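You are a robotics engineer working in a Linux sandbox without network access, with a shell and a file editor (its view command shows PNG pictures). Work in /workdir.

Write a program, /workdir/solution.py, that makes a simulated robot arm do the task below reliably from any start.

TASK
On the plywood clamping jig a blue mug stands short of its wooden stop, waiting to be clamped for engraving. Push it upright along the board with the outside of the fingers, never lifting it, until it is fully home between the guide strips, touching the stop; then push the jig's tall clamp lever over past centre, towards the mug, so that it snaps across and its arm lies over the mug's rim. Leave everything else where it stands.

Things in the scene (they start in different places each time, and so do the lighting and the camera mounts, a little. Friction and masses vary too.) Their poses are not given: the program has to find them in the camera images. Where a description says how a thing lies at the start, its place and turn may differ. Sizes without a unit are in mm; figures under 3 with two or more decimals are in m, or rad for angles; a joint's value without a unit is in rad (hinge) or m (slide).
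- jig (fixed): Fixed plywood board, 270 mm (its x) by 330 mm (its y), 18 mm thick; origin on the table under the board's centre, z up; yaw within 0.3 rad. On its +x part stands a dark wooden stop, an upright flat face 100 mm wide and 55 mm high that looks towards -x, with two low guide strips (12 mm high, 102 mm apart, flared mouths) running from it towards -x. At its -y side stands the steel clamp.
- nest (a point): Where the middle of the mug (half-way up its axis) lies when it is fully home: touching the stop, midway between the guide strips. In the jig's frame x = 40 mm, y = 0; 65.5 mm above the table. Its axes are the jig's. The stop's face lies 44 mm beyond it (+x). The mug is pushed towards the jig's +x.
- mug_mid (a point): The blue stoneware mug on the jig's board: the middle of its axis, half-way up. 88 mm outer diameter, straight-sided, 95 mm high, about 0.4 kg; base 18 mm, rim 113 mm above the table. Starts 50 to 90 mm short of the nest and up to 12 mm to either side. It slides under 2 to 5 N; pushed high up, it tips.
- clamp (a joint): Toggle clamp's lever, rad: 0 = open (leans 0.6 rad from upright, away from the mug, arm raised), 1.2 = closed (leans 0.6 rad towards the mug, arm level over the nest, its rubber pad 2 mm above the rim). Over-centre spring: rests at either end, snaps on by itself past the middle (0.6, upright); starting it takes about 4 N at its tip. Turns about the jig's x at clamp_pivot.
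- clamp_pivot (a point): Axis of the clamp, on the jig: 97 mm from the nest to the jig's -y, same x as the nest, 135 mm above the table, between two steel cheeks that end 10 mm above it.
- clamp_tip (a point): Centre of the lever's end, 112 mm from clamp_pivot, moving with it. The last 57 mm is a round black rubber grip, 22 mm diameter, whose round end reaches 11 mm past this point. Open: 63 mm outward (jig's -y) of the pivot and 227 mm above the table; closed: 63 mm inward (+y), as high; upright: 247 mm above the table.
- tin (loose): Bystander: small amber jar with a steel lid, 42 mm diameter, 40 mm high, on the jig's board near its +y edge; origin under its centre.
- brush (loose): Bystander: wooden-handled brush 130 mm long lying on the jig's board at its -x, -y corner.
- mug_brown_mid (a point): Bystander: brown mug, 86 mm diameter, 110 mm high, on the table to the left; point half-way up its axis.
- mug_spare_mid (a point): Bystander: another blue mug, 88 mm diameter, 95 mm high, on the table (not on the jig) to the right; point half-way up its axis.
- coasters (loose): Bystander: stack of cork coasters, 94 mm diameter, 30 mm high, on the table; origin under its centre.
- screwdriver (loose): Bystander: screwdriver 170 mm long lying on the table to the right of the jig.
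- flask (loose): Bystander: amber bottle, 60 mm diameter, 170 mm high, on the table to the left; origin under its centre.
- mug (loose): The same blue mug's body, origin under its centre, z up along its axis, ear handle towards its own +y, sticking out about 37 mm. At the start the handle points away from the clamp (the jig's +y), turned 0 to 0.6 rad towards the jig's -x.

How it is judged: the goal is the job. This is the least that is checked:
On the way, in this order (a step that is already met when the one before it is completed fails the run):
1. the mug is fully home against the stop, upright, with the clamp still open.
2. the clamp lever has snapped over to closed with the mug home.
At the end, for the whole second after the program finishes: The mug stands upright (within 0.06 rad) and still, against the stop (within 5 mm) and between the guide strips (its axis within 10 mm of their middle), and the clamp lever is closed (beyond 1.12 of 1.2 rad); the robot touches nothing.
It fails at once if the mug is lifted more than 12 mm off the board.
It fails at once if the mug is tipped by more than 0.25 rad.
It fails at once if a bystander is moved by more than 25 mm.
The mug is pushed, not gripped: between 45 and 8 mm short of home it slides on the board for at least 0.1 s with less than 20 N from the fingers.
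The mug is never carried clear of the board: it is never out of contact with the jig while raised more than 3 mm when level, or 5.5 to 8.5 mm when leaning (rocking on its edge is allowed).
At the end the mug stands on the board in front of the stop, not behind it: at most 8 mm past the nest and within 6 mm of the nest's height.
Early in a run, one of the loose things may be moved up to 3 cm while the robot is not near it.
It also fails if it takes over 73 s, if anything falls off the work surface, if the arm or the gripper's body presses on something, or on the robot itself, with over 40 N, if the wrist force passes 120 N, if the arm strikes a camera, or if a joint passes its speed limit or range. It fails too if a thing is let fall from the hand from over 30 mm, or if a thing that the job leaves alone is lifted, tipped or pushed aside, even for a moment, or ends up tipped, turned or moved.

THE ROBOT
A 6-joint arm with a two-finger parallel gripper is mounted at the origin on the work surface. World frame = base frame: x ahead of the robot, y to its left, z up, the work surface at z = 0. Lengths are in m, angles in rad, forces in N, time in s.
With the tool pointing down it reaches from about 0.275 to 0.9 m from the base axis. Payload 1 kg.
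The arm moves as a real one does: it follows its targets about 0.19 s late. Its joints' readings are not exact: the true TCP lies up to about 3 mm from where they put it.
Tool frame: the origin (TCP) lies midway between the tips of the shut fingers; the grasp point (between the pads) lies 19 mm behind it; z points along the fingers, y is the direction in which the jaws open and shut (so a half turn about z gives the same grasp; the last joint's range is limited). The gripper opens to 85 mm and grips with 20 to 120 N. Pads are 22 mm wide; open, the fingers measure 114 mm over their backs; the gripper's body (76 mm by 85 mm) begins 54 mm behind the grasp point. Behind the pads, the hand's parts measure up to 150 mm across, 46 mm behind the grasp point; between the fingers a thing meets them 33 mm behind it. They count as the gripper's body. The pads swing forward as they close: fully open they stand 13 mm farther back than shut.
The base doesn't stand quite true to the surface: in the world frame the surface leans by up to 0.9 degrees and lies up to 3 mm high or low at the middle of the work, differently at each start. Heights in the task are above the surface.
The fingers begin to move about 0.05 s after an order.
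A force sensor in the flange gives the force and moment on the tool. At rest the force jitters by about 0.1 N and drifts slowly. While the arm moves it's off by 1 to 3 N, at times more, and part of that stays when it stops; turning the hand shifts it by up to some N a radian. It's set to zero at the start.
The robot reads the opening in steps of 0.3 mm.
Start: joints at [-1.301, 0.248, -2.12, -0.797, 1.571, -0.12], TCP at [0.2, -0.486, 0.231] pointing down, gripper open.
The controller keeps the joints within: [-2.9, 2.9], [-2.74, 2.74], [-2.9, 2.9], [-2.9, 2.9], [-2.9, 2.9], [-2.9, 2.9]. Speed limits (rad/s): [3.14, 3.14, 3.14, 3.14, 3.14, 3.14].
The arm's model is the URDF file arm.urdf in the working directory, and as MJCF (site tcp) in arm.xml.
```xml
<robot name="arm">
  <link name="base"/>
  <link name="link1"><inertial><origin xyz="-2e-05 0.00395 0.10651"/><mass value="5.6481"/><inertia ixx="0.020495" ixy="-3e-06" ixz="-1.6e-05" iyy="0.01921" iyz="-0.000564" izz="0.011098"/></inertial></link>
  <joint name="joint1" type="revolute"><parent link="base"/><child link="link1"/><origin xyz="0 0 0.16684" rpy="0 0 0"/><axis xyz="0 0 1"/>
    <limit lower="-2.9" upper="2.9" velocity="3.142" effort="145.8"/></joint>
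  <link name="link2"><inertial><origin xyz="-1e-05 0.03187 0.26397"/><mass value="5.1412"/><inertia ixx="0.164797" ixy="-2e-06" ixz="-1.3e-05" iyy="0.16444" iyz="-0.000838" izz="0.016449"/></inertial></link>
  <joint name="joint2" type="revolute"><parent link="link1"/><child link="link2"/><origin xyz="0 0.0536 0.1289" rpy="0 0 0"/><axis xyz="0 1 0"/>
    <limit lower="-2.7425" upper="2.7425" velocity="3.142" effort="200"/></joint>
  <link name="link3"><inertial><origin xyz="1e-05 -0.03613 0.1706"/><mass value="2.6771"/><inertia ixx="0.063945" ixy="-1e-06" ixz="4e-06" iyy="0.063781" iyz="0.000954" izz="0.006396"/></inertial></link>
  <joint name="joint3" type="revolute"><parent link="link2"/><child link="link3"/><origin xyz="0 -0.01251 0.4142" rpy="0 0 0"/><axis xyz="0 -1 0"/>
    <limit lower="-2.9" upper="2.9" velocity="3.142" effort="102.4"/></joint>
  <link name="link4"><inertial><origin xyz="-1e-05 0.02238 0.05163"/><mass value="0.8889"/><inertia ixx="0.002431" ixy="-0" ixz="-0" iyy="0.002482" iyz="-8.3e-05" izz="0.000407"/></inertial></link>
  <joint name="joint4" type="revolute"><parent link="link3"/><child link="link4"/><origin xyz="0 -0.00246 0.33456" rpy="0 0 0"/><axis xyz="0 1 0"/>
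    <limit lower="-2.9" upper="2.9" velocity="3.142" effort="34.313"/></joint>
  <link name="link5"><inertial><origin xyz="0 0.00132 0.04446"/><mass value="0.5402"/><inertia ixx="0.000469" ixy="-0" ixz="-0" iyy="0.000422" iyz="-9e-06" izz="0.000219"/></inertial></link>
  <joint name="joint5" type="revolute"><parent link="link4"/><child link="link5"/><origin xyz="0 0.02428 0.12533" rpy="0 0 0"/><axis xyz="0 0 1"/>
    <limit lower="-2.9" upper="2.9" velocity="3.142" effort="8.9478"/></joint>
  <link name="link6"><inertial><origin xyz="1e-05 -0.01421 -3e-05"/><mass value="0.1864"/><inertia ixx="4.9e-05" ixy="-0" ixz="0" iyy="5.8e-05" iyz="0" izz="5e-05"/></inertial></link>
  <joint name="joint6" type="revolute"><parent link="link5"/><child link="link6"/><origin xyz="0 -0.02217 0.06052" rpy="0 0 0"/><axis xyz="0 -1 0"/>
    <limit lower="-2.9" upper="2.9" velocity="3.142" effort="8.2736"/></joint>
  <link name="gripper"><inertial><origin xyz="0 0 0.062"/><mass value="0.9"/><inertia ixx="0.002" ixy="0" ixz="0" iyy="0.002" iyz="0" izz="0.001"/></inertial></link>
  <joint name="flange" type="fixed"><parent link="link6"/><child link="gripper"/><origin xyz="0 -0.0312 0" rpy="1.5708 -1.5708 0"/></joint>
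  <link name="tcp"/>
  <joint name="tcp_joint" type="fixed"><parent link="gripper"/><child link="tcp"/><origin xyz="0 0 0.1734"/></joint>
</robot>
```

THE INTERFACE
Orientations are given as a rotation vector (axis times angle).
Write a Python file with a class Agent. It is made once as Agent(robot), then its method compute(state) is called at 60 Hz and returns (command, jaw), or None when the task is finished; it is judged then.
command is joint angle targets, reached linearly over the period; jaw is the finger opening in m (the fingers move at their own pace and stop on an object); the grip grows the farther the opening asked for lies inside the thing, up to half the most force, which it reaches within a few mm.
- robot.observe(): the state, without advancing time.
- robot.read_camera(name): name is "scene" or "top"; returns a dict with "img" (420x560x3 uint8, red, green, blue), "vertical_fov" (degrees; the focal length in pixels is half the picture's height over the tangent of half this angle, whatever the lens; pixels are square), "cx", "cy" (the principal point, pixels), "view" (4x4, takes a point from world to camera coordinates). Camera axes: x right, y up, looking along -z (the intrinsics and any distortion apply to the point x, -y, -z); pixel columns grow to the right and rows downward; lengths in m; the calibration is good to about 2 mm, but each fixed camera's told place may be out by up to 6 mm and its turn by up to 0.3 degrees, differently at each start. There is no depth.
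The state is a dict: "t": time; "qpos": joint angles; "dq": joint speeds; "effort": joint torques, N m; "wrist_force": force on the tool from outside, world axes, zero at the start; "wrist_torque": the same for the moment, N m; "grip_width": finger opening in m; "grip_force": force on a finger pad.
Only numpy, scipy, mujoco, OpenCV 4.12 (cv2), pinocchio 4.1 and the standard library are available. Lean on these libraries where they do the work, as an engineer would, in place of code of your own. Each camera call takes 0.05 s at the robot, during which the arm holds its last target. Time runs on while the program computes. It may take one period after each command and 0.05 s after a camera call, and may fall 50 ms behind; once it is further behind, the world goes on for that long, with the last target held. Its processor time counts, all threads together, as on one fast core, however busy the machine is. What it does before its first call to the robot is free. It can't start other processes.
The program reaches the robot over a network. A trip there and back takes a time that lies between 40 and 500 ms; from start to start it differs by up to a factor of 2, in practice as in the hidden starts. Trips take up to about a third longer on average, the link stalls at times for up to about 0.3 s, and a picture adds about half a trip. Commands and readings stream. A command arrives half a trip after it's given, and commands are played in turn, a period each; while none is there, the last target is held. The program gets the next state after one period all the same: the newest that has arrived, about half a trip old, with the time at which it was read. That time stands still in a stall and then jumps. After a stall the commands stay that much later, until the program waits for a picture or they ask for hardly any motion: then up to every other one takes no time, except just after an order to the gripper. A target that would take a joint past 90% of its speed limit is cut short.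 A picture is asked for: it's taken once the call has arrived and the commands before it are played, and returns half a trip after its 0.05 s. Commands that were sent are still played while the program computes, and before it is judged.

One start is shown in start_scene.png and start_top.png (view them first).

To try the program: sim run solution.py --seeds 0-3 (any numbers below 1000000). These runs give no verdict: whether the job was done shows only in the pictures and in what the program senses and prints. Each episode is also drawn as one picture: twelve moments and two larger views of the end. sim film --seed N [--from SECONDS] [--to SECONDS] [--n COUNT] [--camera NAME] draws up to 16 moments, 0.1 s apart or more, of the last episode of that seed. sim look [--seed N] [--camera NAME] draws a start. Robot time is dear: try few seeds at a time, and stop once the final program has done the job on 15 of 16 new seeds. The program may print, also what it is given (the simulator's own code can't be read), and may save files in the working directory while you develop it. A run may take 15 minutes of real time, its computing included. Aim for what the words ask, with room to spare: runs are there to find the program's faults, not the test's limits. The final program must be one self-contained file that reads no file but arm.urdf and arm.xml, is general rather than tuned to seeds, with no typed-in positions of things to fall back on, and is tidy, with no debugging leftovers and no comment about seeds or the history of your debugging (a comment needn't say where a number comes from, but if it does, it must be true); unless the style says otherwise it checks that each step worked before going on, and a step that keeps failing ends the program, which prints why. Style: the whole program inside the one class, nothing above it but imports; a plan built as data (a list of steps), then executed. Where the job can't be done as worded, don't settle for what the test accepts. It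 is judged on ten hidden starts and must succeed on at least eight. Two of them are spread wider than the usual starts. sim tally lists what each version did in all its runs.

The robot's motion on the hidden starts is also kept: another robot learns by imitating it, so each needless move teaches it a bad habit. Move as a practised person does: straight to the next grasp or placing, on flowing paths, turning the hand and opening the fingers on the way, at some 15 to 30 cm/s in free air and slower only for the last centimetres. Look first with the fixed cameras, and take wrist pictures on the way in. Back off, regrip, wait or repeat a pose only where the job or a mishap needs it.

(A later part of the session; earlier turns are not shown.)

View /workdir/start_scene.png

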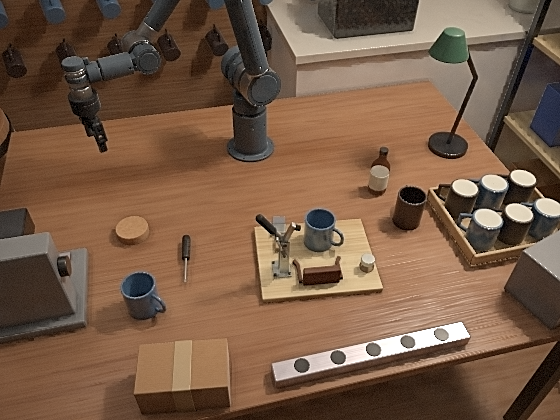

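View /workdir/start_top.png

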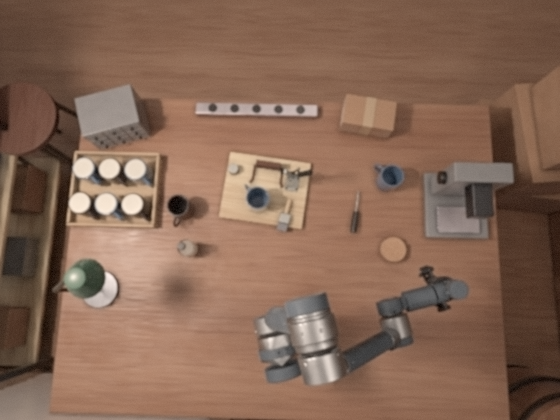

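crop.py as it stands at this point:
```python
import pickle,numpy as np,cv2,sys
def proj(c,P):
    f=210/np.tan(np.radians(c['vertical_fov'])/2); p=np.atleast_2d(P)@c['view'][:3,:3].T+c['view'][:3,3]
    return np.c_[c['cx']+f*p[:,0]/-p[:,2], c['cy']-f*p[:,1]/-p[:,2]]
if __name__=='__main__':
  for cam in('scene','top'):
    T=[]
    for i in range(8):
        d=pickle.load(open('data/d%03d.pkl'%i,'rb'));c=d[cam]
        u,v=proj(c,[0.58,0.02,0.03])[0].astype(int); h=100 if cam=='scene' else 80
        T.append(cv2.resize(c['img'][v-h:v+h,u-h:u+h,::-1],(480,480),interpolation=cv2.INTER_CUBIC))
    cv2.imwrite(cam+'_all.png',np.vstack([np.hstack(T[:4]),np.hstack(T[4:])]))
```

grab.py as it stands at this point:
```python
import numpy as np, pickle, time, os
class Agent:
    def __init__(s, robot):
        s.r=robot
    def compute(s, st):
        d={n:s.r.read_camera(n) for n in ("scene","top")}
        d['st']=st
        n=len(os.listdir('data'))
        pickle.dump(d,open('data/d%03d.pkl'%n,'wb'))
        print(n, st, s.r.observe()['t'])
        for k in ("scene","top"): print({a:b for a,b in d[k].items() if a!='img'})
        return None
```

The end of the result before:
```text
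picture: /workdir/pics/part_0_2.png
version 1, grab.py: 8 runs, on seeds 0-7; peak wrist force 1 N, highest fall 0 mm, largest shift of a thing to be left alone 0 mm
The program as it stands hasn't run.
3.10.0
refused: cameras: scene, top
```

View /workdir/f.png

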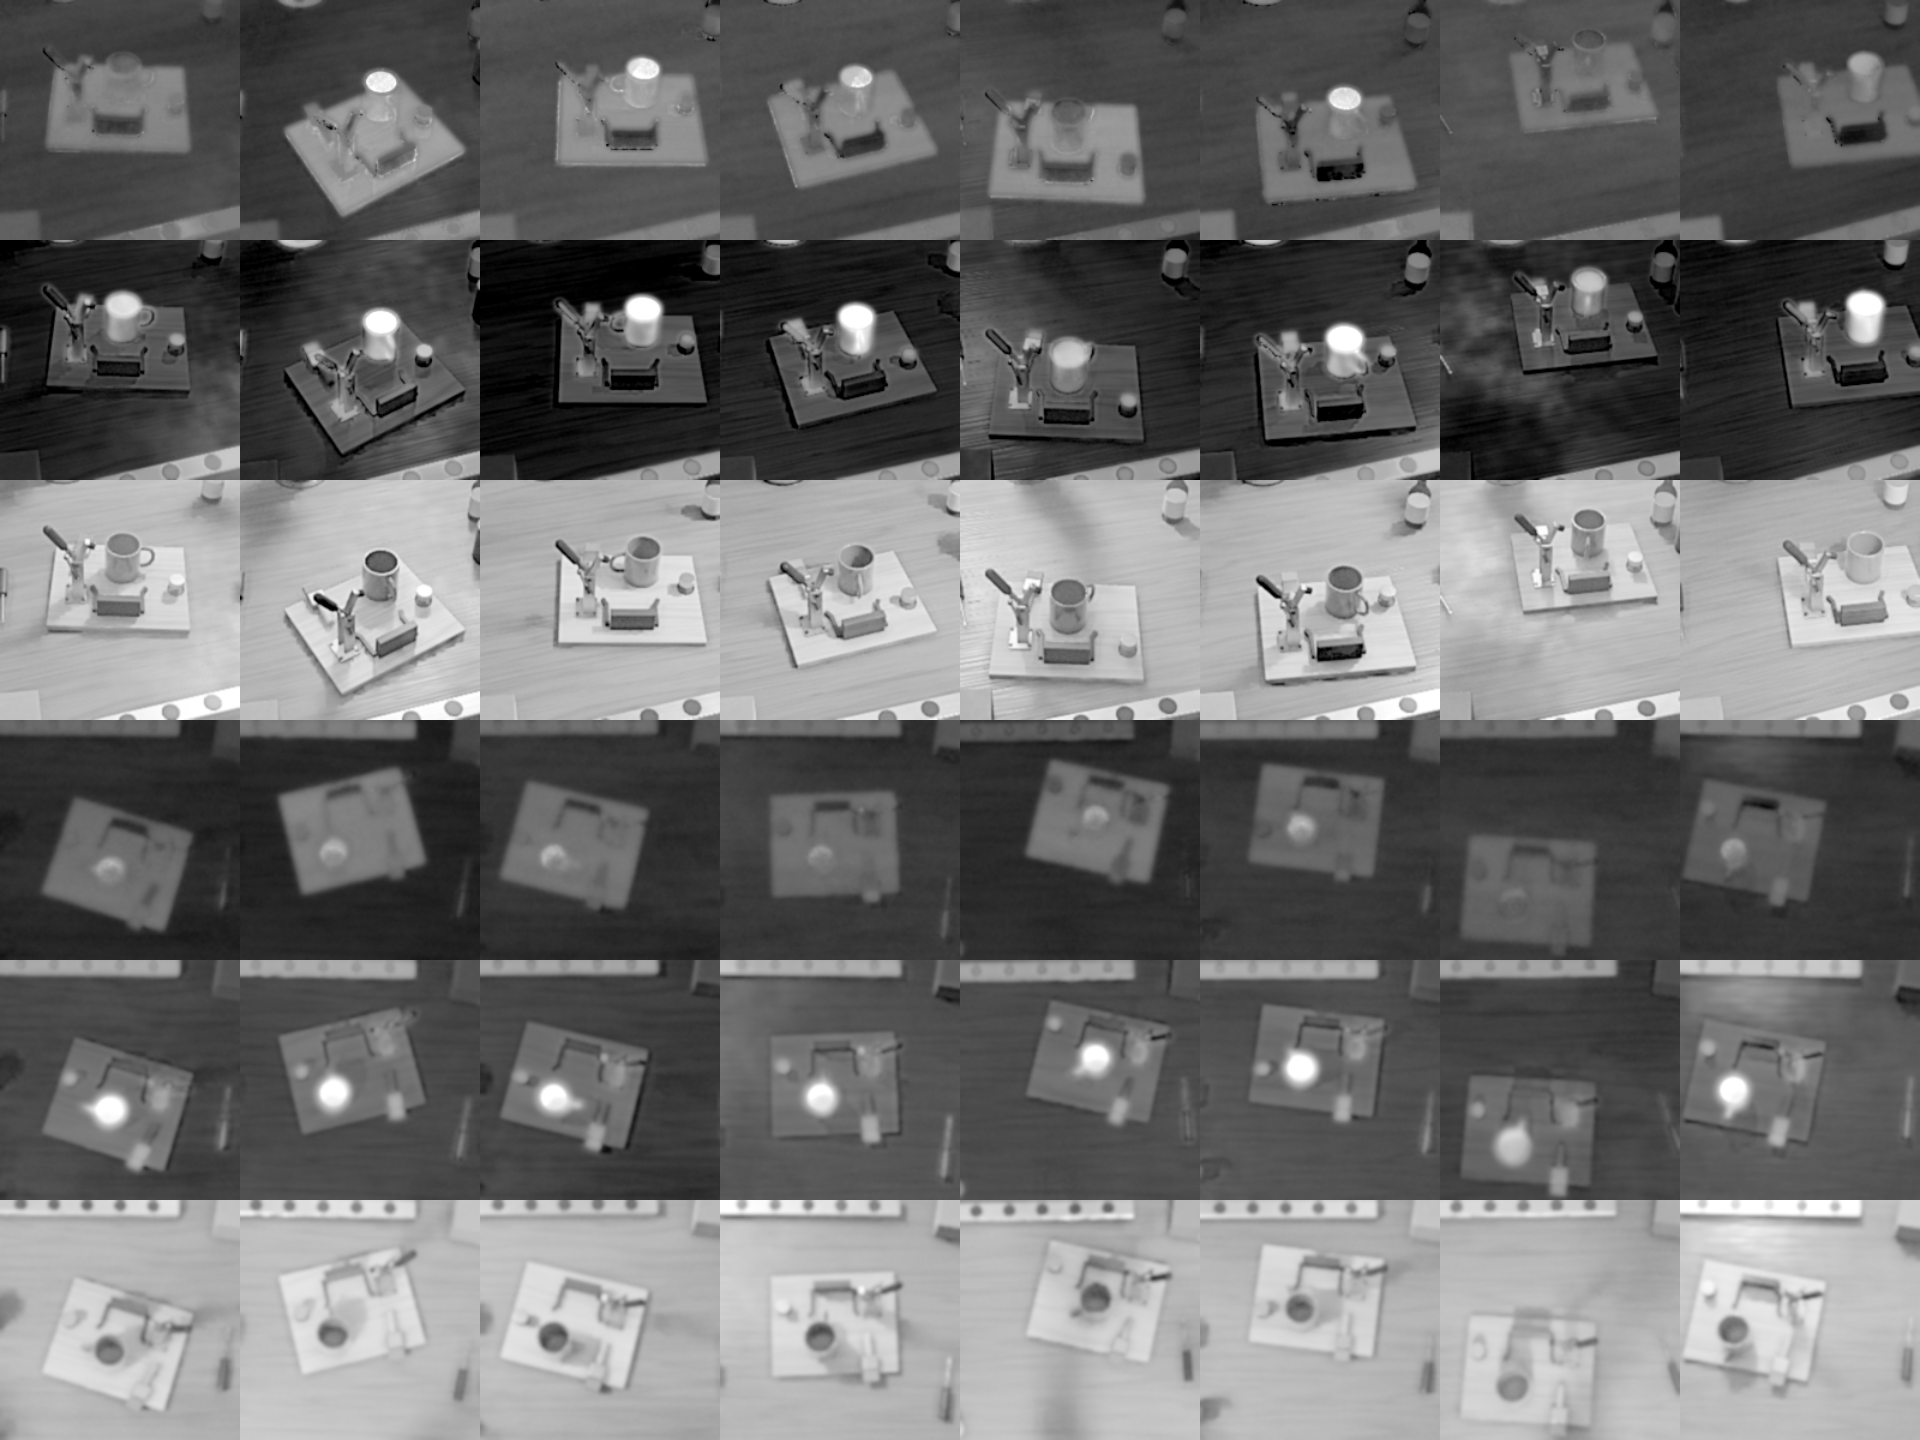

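```bash
cd /workdir; cat > board.py <<'E'
import pickle,numpy as np,cv2,time,glob
from crop import proj
from scipy.optimize import minimize
from scipy.ndimage import map_coordinates
def feats(c):
    L=np.log(cv2.GaussianBlur(c['img'].astype(np.float32),(0,0),0.7)+8)
    return L[...,1]-0.6*L[...,0]-0.4*L[...,2]
def samp(F,uv): return map_coordinates(F,[uv[...,1],uv[...,0]],order=1,mode='nearest')
def Rz(a): return np.array([[np.cos(a),-np.sin(a),0],[np.sin(a),np.cos(a),0],[0,0,1]])
def W(p,P): return np.atleast_2d(P)@Rz(p[2]).T+[p[0],p[1],0]
def campos(c): return -c['view'][:3,:3].T@c['view'][:3,3]
def outline(c,p):
    P=[];N=[]
    e=Rz(p[2]).T@(campos(c)-[p[0],p[1],0])
    for n,h,w in(((1,0),.135,.165),((-1,0),.135,.165),((0,1),.165,.135),((0,-1),.165,.135)):
        n=np.array([*n,0.]);t=np.array([-n[1],n[0],0])
        z=0 if e@n>h else .018
        for s in np.linspace(-w+.01,w-.01,40): P.append(n*h+t*s+[0,0,z]);N.append(n)
    return np.array(P),np.array(N)
def score(c,F,p,P,N,d):
    g=samp(F,proj(c,W(p,P-N*d)))-samp(F,proj(c,W(p,P+N*d)))
    return np.tanh(g/.08).mean()
def fit(d):
    c=d['top'];F=feats(c)
    xs,ys=np.meshgrid(np.arange(.35,.8,.01),np.arange(-.25,.25,.01));best=(-9,)
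    for a in np.arange(-.5,.51,.05):
        P,N=outline(c,(.55,0,a));P=P[::4];N=N[::4]
        o=np.c_[xs.ravel(),ys.ravel(),0*xs.ravel()][:,None]
        g=samp(F,proj(c,(o+(P-N*.01)@Rz(a).T).reshape(-1,3)))-samp(F,proj(c,(o+(P+N*.01)@Rz(a).T).reshape(-1,3)))
        s=np.tanh(g/.08).reshape(len(o),-1).mean(1);k=s.argmax()
        if s[k]>best[0]:best=(s[k],np.array([*o[k,0,:2],a]))
    out={}
    for n in('top','scene'):
        c=d[n];F=feats(c);p=best[1]
        for dd in(.012,.004):
            P,N=outline(c,p)
            r=minimize(lambda p:-score(c,F,p,P,N,dd),p,method='Nelder-Mead',options=dict(initial_simplex=p+np.vstack([np.zeros(3),np.diag([.005,.005,.03])]),xatol=1e-4,fatol=1e-4));p=r.x
        out[n]=p;out[n+'s']=-r.fun
    return out
if __name__=='__main__':
    np.set_printoptions(precision=4,suppress=True)
    A=[];B=[];fits=[]
    for f in sorted(glob.glob('data/d*.pkl')):
        d=pickle.load(open(f,'rb'));o=fit(d);fits.append(o)
        print(o['top'],(o['scene']-o['top'])*1000,o['tops'],o['scenes'],campos(d['top']),campos(d['scene']))
        gx,gy=np.meshgrid(np.arange(.17,-.17,-.0005),np.arange(.2,-.2,-.0005),indexing='ij')
        for n,L in(('top',A),('scene',B)):
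            uv=proj(d[n],W(o[n],np.c_[gx.ravel(),gy.ravel(),0*gx.ravel()+.030])).astype(np.float32).reshape(*gx.shape,2)
            L.append(cv2.remap(d[n]['img'],uv[...,0],uv[...,1],cv2.INTER_CUBIC)[...,::-1])
    pickle.dump(fits,open('fits.pkl','wb'))
    I=[]
    for L in(A,B):
        m=np.median(L,0).astype(np.uint8).copy()
        for x in range(-160,161,20): cv2.line(m,(0,340-2*x),(800,340-2*x),(255,255,255) if x else (0,0,255),1) if x%40==0 else 0;cv2.putText(m,str(x),(0,340-2*x),0,.4,(0,0,0))
        for y in range(-160,161,40): cv2.line(m,(400-2*y,0),(400-2*y,680),(255,255,255) if y else (0,0,255),1);cv2.putText(m,str(y),(400-2*y,12),0,.4,(0,0,0))
        I.append(m)
    cv2.imwrite('rect.png',np.hstack(I))
E
python board.py
```

View /workdir/rect.png

View /workdir/pics/part_0_2.png

```text
[ 0.5233  0.0264 -0.2937] [-12.3976   2.6143   9.7588] 0.34160590171813965 0.2853068709373474 [ 0.2002 -0.0212  1.6539] [ 1.5065 -0.2908  1.1387]
[0.6173 0.0457 0.2703] [ 11.1383 -10.3858   2.4136] 0.4129559099674225 0.5381878018379211 [0.2194 0.0147 1.6364] [ 1.5044 -0.2596  1.1267]
[ 0.579   0.089  -0.2463] [-11.4094  11.6338   5.9052] 0.3032541275024414 0.3129960000514984 [ 0.1926 -0.0323  1.6328] [ 1.4757 -0.2669  1.1326]
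[0.5768 0.0392 0.0498] [ 0.5692 -1.7615  4.2596] 0.253497451543808 0.34334126114845276 [ 0.2015 -0.0273  1.6598] [ 1.479  -0.2594  1.1443]
[ 0.6399 -0.027  -0.2556] [-1.9051  1.2483 -0.9155] 0.3569790720939636 0.3812296986579895 [ 0.2292 -0.0102  1.6616] [ 1.5308 -0.2623  1.1233]
[ 0.646   0.032  -0.1358] [-3.7665 -5.3558 19.0383] 0.2678174674510956 0.3035814166069031 [ 0.2034 -0.0284  1.6633] [ 1.5187 -0.2763  1.1303]
[ 0.4582  0.1047 -0.0703] [-8.4123 -0.6506 -0.2904] 0.21907496452331543 0.20391908288002014 [ 0.2122 -0.007   1.6367] [ 1.5204 -0.2563  1.1344]
[ 0.5883  0.1452 -0.1629] [-15.7215   7.1699  -0.5287] 0.23100152611732483 0.2324538677930832 [ 0.1738 -0.0272  1.6401] [ 1.4716 -0.2867  1.12  ]
```

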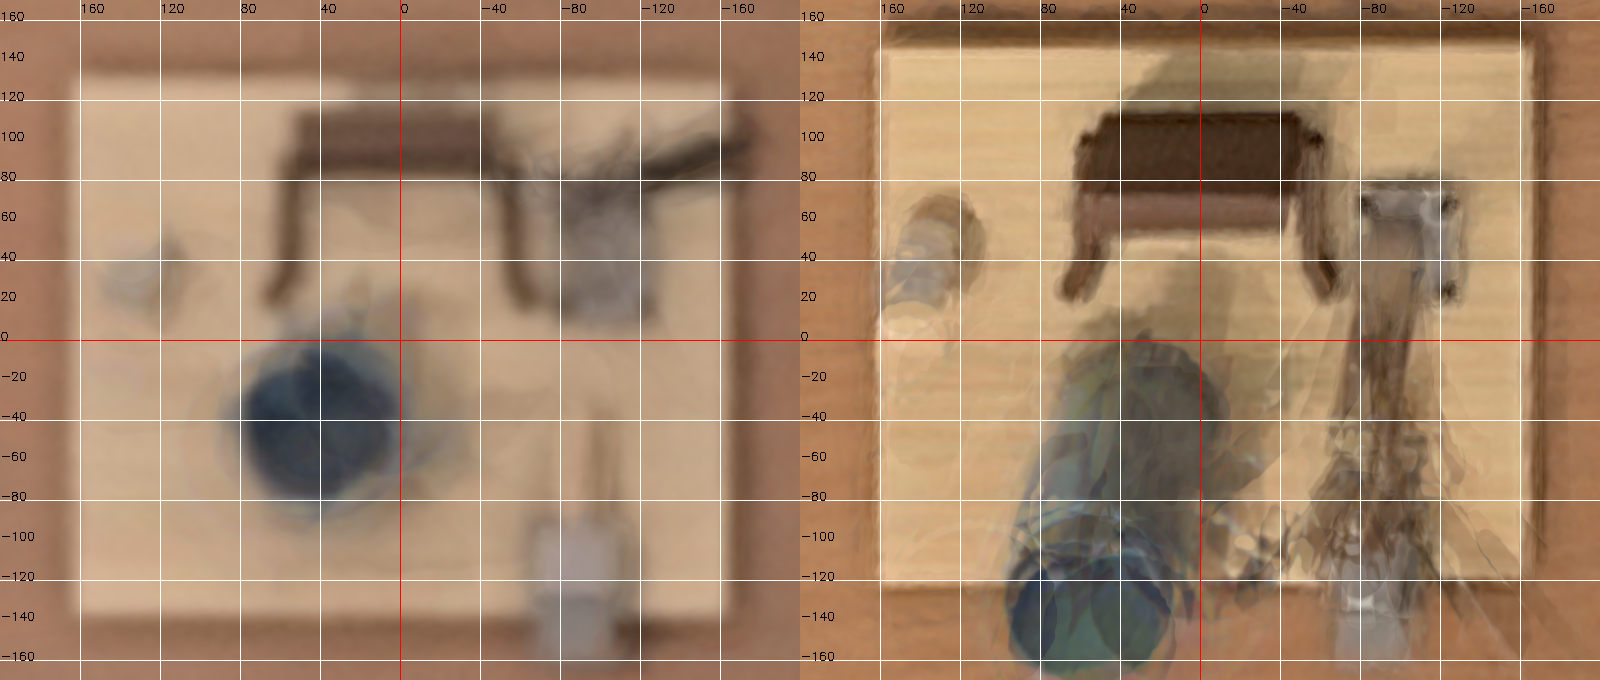

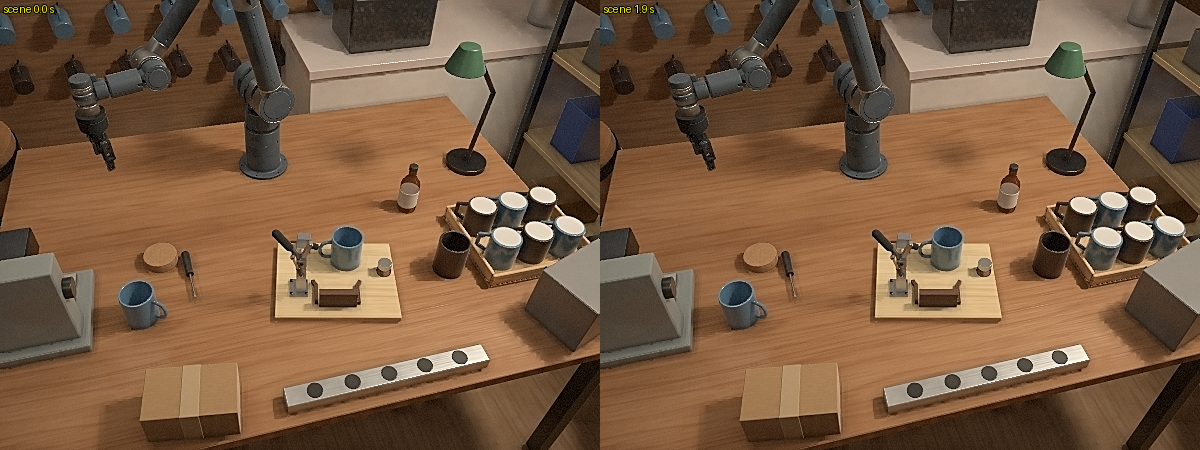

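```bash
cd /workdir; mkdir -p looks; time (for s in $(seq 8 47); do for c in scene top; do p=$(sim look --seed $s --camera $c | sed 's/picture: //'); mv $p looks/${s}_$c.png; done; done); ls looks | wc -l
cat > survey.py <<'E'
import pickle,numpy as np,cv2,glob
from board import *
D=[pickle.load(open('data/d%03d.pkl'%i,'rb')) for i in range(8)]
from scipy.spatial.transform import Rotation as R
def nominal(n):
    V=np.eye(4);r=R.from_matrix([d[n]['view'][:3,:3] for d in D]).mean().as_matrix();V[:3,:3]=r;V[:3,3]=-r@np.mean([campos(d[n]) for d in D],0);return V
T=[]
for s in range(8,48):
    d={n:dict(D[0][n],view=nominal(n),img=cv2.imread(f'looks/{s}_{n}.png')[...,::-1].copy()) for n in('scene','top')}
    pickle.dump(d,open(f'looks/l{s:03d}.pkl','wb'))
    o=fit(d);print(s,o['top'].round(3))
    gx,gy=np.meshgrid(np.arange(.15,-.19,-.0016),np.arange(.192,-.192,-.0016),indexing='ij')
    uv=proj(d['top'],W(o['top'],np.c_[gx.ravel(),gy.ravel(),0*gx.ravel()+.05])).astype(np.float32).reshape(*gx.shape,2)
    m=cv2.remap(d['top']['img'],uv[...,0],uv[...,1],cv2.INTER_CUBIC)[...,::-1].copy();cv2.putText(m,str(s),(2,14),0,.5,(255,255,255));T.append(m)
cv2.imwrite('survey.png',np.vstack([np.hstack(T[i:i+8]) for i in range(0,40,8)]))
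E
python survey.py
```

View /workdir/survey.png

```text
80
8 [0.61  0.237 0.152]
9 [0.591 0.017 0.153]
10 [ 0.542 -0.115 -0.175]
11 [ 0.526  0.018 -0.274]
12 [ 0.486  0.184 -0.199]
13 [ 0.581  0.153 -0.125]
14 [ 0.486 -0.074  0.22 ]
15 [ 0.483  0.056 -0.242]
16 [ 0.448  0.064 -0.162]
17 [ 0.539  0.017 -0.105]
18 [ 0.543  0.134 -0.232]
19 [ 0.623  0.128 -0.26 ]
20 [0.478 0.117 0.006]
21 [ 0.574  0.151 -0.268]
22 [0.621 0.04  0.1  ]
23 [ 0.473  0.158 -0.243]
24 [0.475 0.105 0.001]
25 [ 0.59   0.024 -0.049]
26 [0.607 0.004 0.118]
27 [ 0.565  0.032 -0.122]
28 [ 0.64   0.136 -0.267]
29 [ 0.563 -0.027 -0.117]
30 [0.591 0.056 0.07 ]
31 [ 0.527 -0.069 -0.088]
32 [ 0.601  0.12  -0.109]
33 [ 0.643 -0.034 -0.161]
34 [ 0.484  0.097 -0.025]
35 [ 0.557 -0.061  0.288]
36 [ 0.462 -0.014 -0.071]
37 [0.638 0.012 0.15 ]
38 [0.552 0.109 0.069]
39 [ 0.45  -0.016  0.084]
40 [ 0.577 -0.009 -0.254]
41 [0.516 0.185 0.22 ]
42 [0.633 0.095 0.108]
43 [ 0.472 -0.007  0.195]
44 [0.489 0.046 0.291]
45 [0.619 0.057 0.299]
46 [ 0.498 -0.02   0.092]
47 [ 0.501 -0.022 -0.214]

real	3m11.180s
user	0m3.260s
sys	0m0.936s
```

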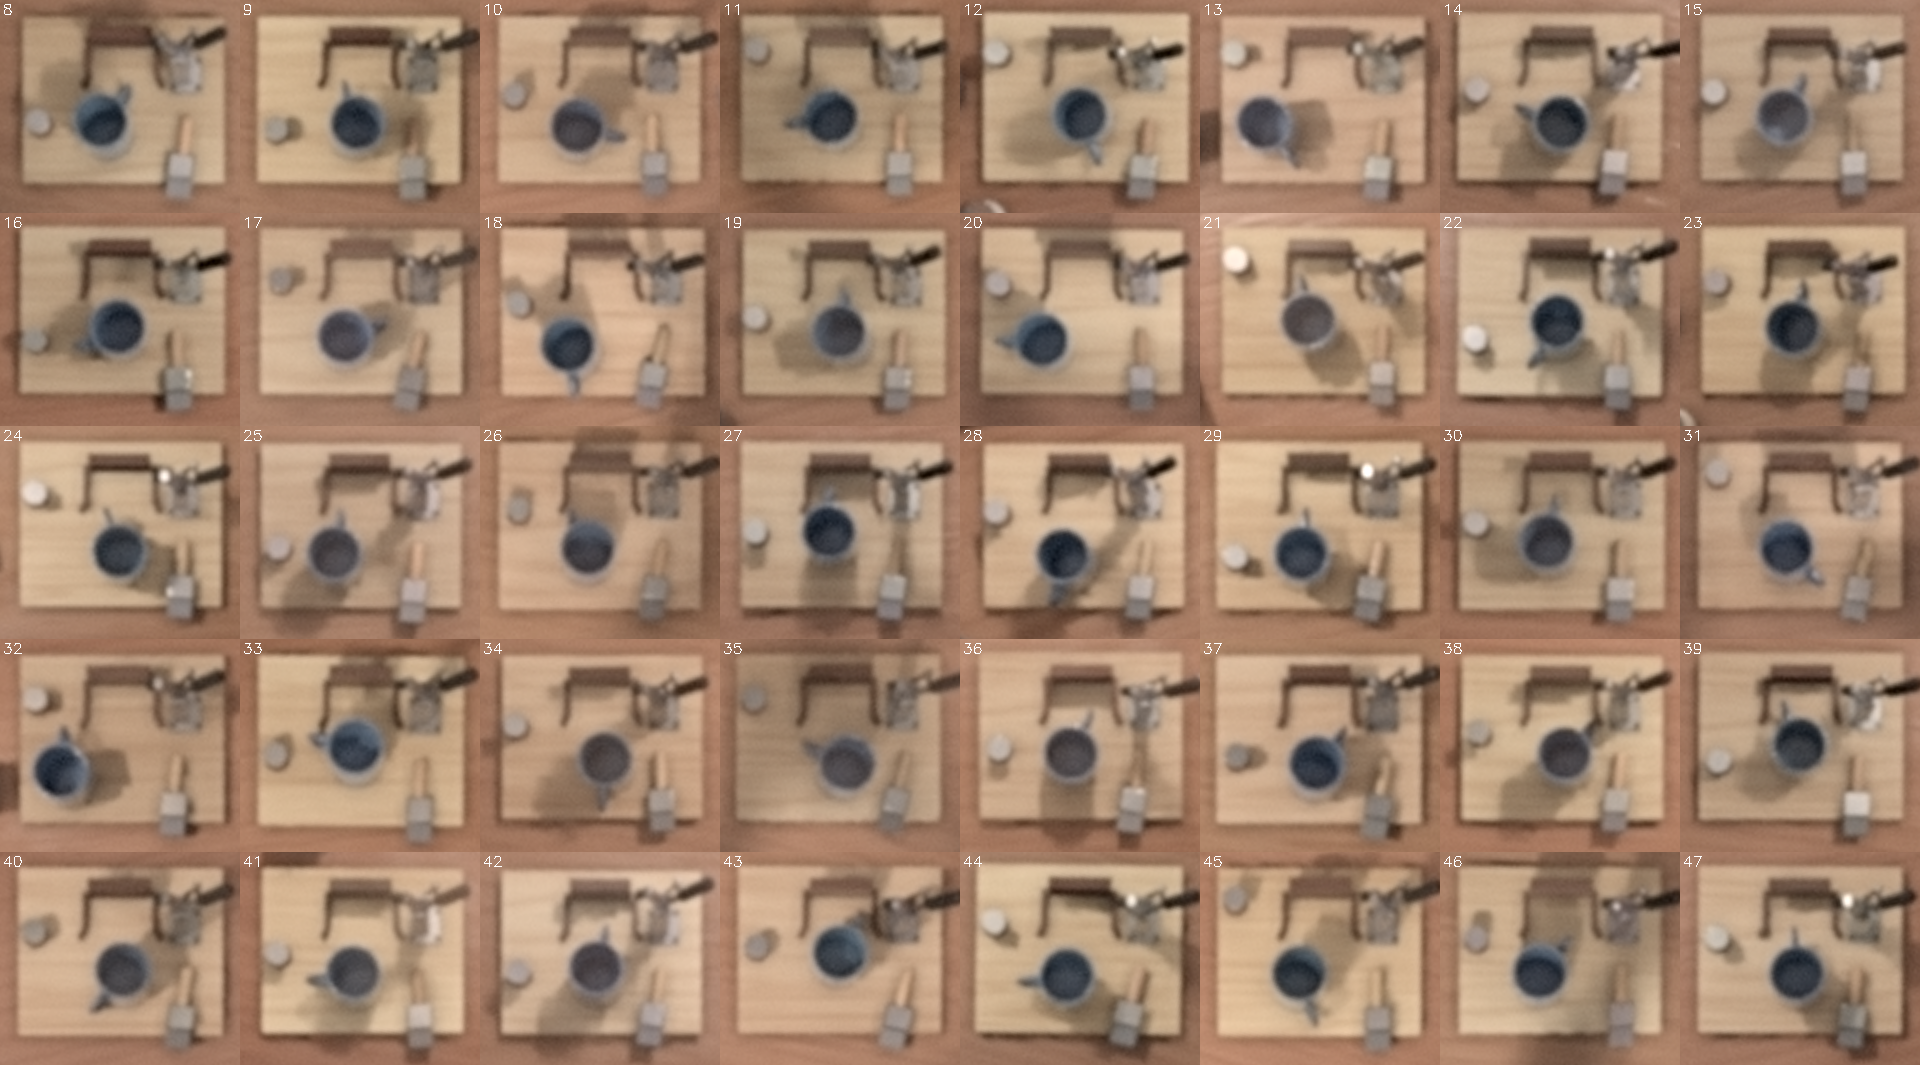

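```bash
cd /workdir; cat > geo.py <<'E'
from board import *
fits=pickle.load(open('fits.pkl','rb'))
D=[pickle.load(open('data/d%03d.pkl'%i,'rb')) for i in range(8)]
def plane(c,p,x,y0,y1,z0,z1,k=3):
    gz,gy=np.meshgrid(np.arange(z1,z0,-1/k),np.arange(y0,y1,1/k),indexing='ij')
    uv=proj(c,W(p,np.c_[0*gy.ravel()+x,gy.ravel(),gz.ravel()]/1000)).astype(np.float32).reshape(*gy.shape,2)
    m=cv2.remap(c['img'],uv[...,0],uv[...,1],cv2.INTER_CUBIC)[...,::-1].copy()
    for y in range(y0,y1,20): cv2.line(m,((y-y0)*k,0),((y-y0)*k,9999),(255,255,255),1);cv2.putText(m,str(y),((y-y0)*k,12),0,.4,(0,0,0))
    for z in range(z0,z1,20): cv2.line(m,(0,(z1-z)*k),(9999,(z1-z)*k),(255,255,255),1);cv2.putText(m,str(z),(0,(z1-z)*k),0,.4,(0,0,0))
    return m
cv2.imwrite('g.png',np.vstack([np.hstack([plane(D[i]['scene'],fits[i]['scene'],40,-180,-20,-20,260) for i in(0,2,4,7)])]))
T=[]
for i in (0,2,5):
    c=D[i]['scene'];u,v=proj(c,W(fits[i]['scene'],[-.04,.02,.06]))[0].astype(int);T.append(cv2.resize(c['img'][v-32:v+32,u-32:u+32,::-1],(480,480),interpolation=cv2.INTER_CUBIC))
c=D[2]['scene'];u,v=proj(c,[.2,-.486,.32])[0].astype(int);T.append(cv2.resize(c['img'][v-48:v+48,u-48:u+48,::-1],(480,480),interpolation=cv2.INTER_CUBIC))
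cv2.imwrite('g.png',np.vstack([cv2.imread('g.png'),np.hstack(T)]))
T=[cv2.resize(cv2.imread(f'looks/{s}_scene.png')[110:350,180:500],(240,180),interpolation=cv2.INTER_AREA) for s in range(8,48)]
cv2.imwrite('survey.png',np.vstack([np.hstack(T[i:i+8]) for i in range(0,40,8)]))
E
python geo.py
```

View /workdir/g.png

View /workdir/survey.png

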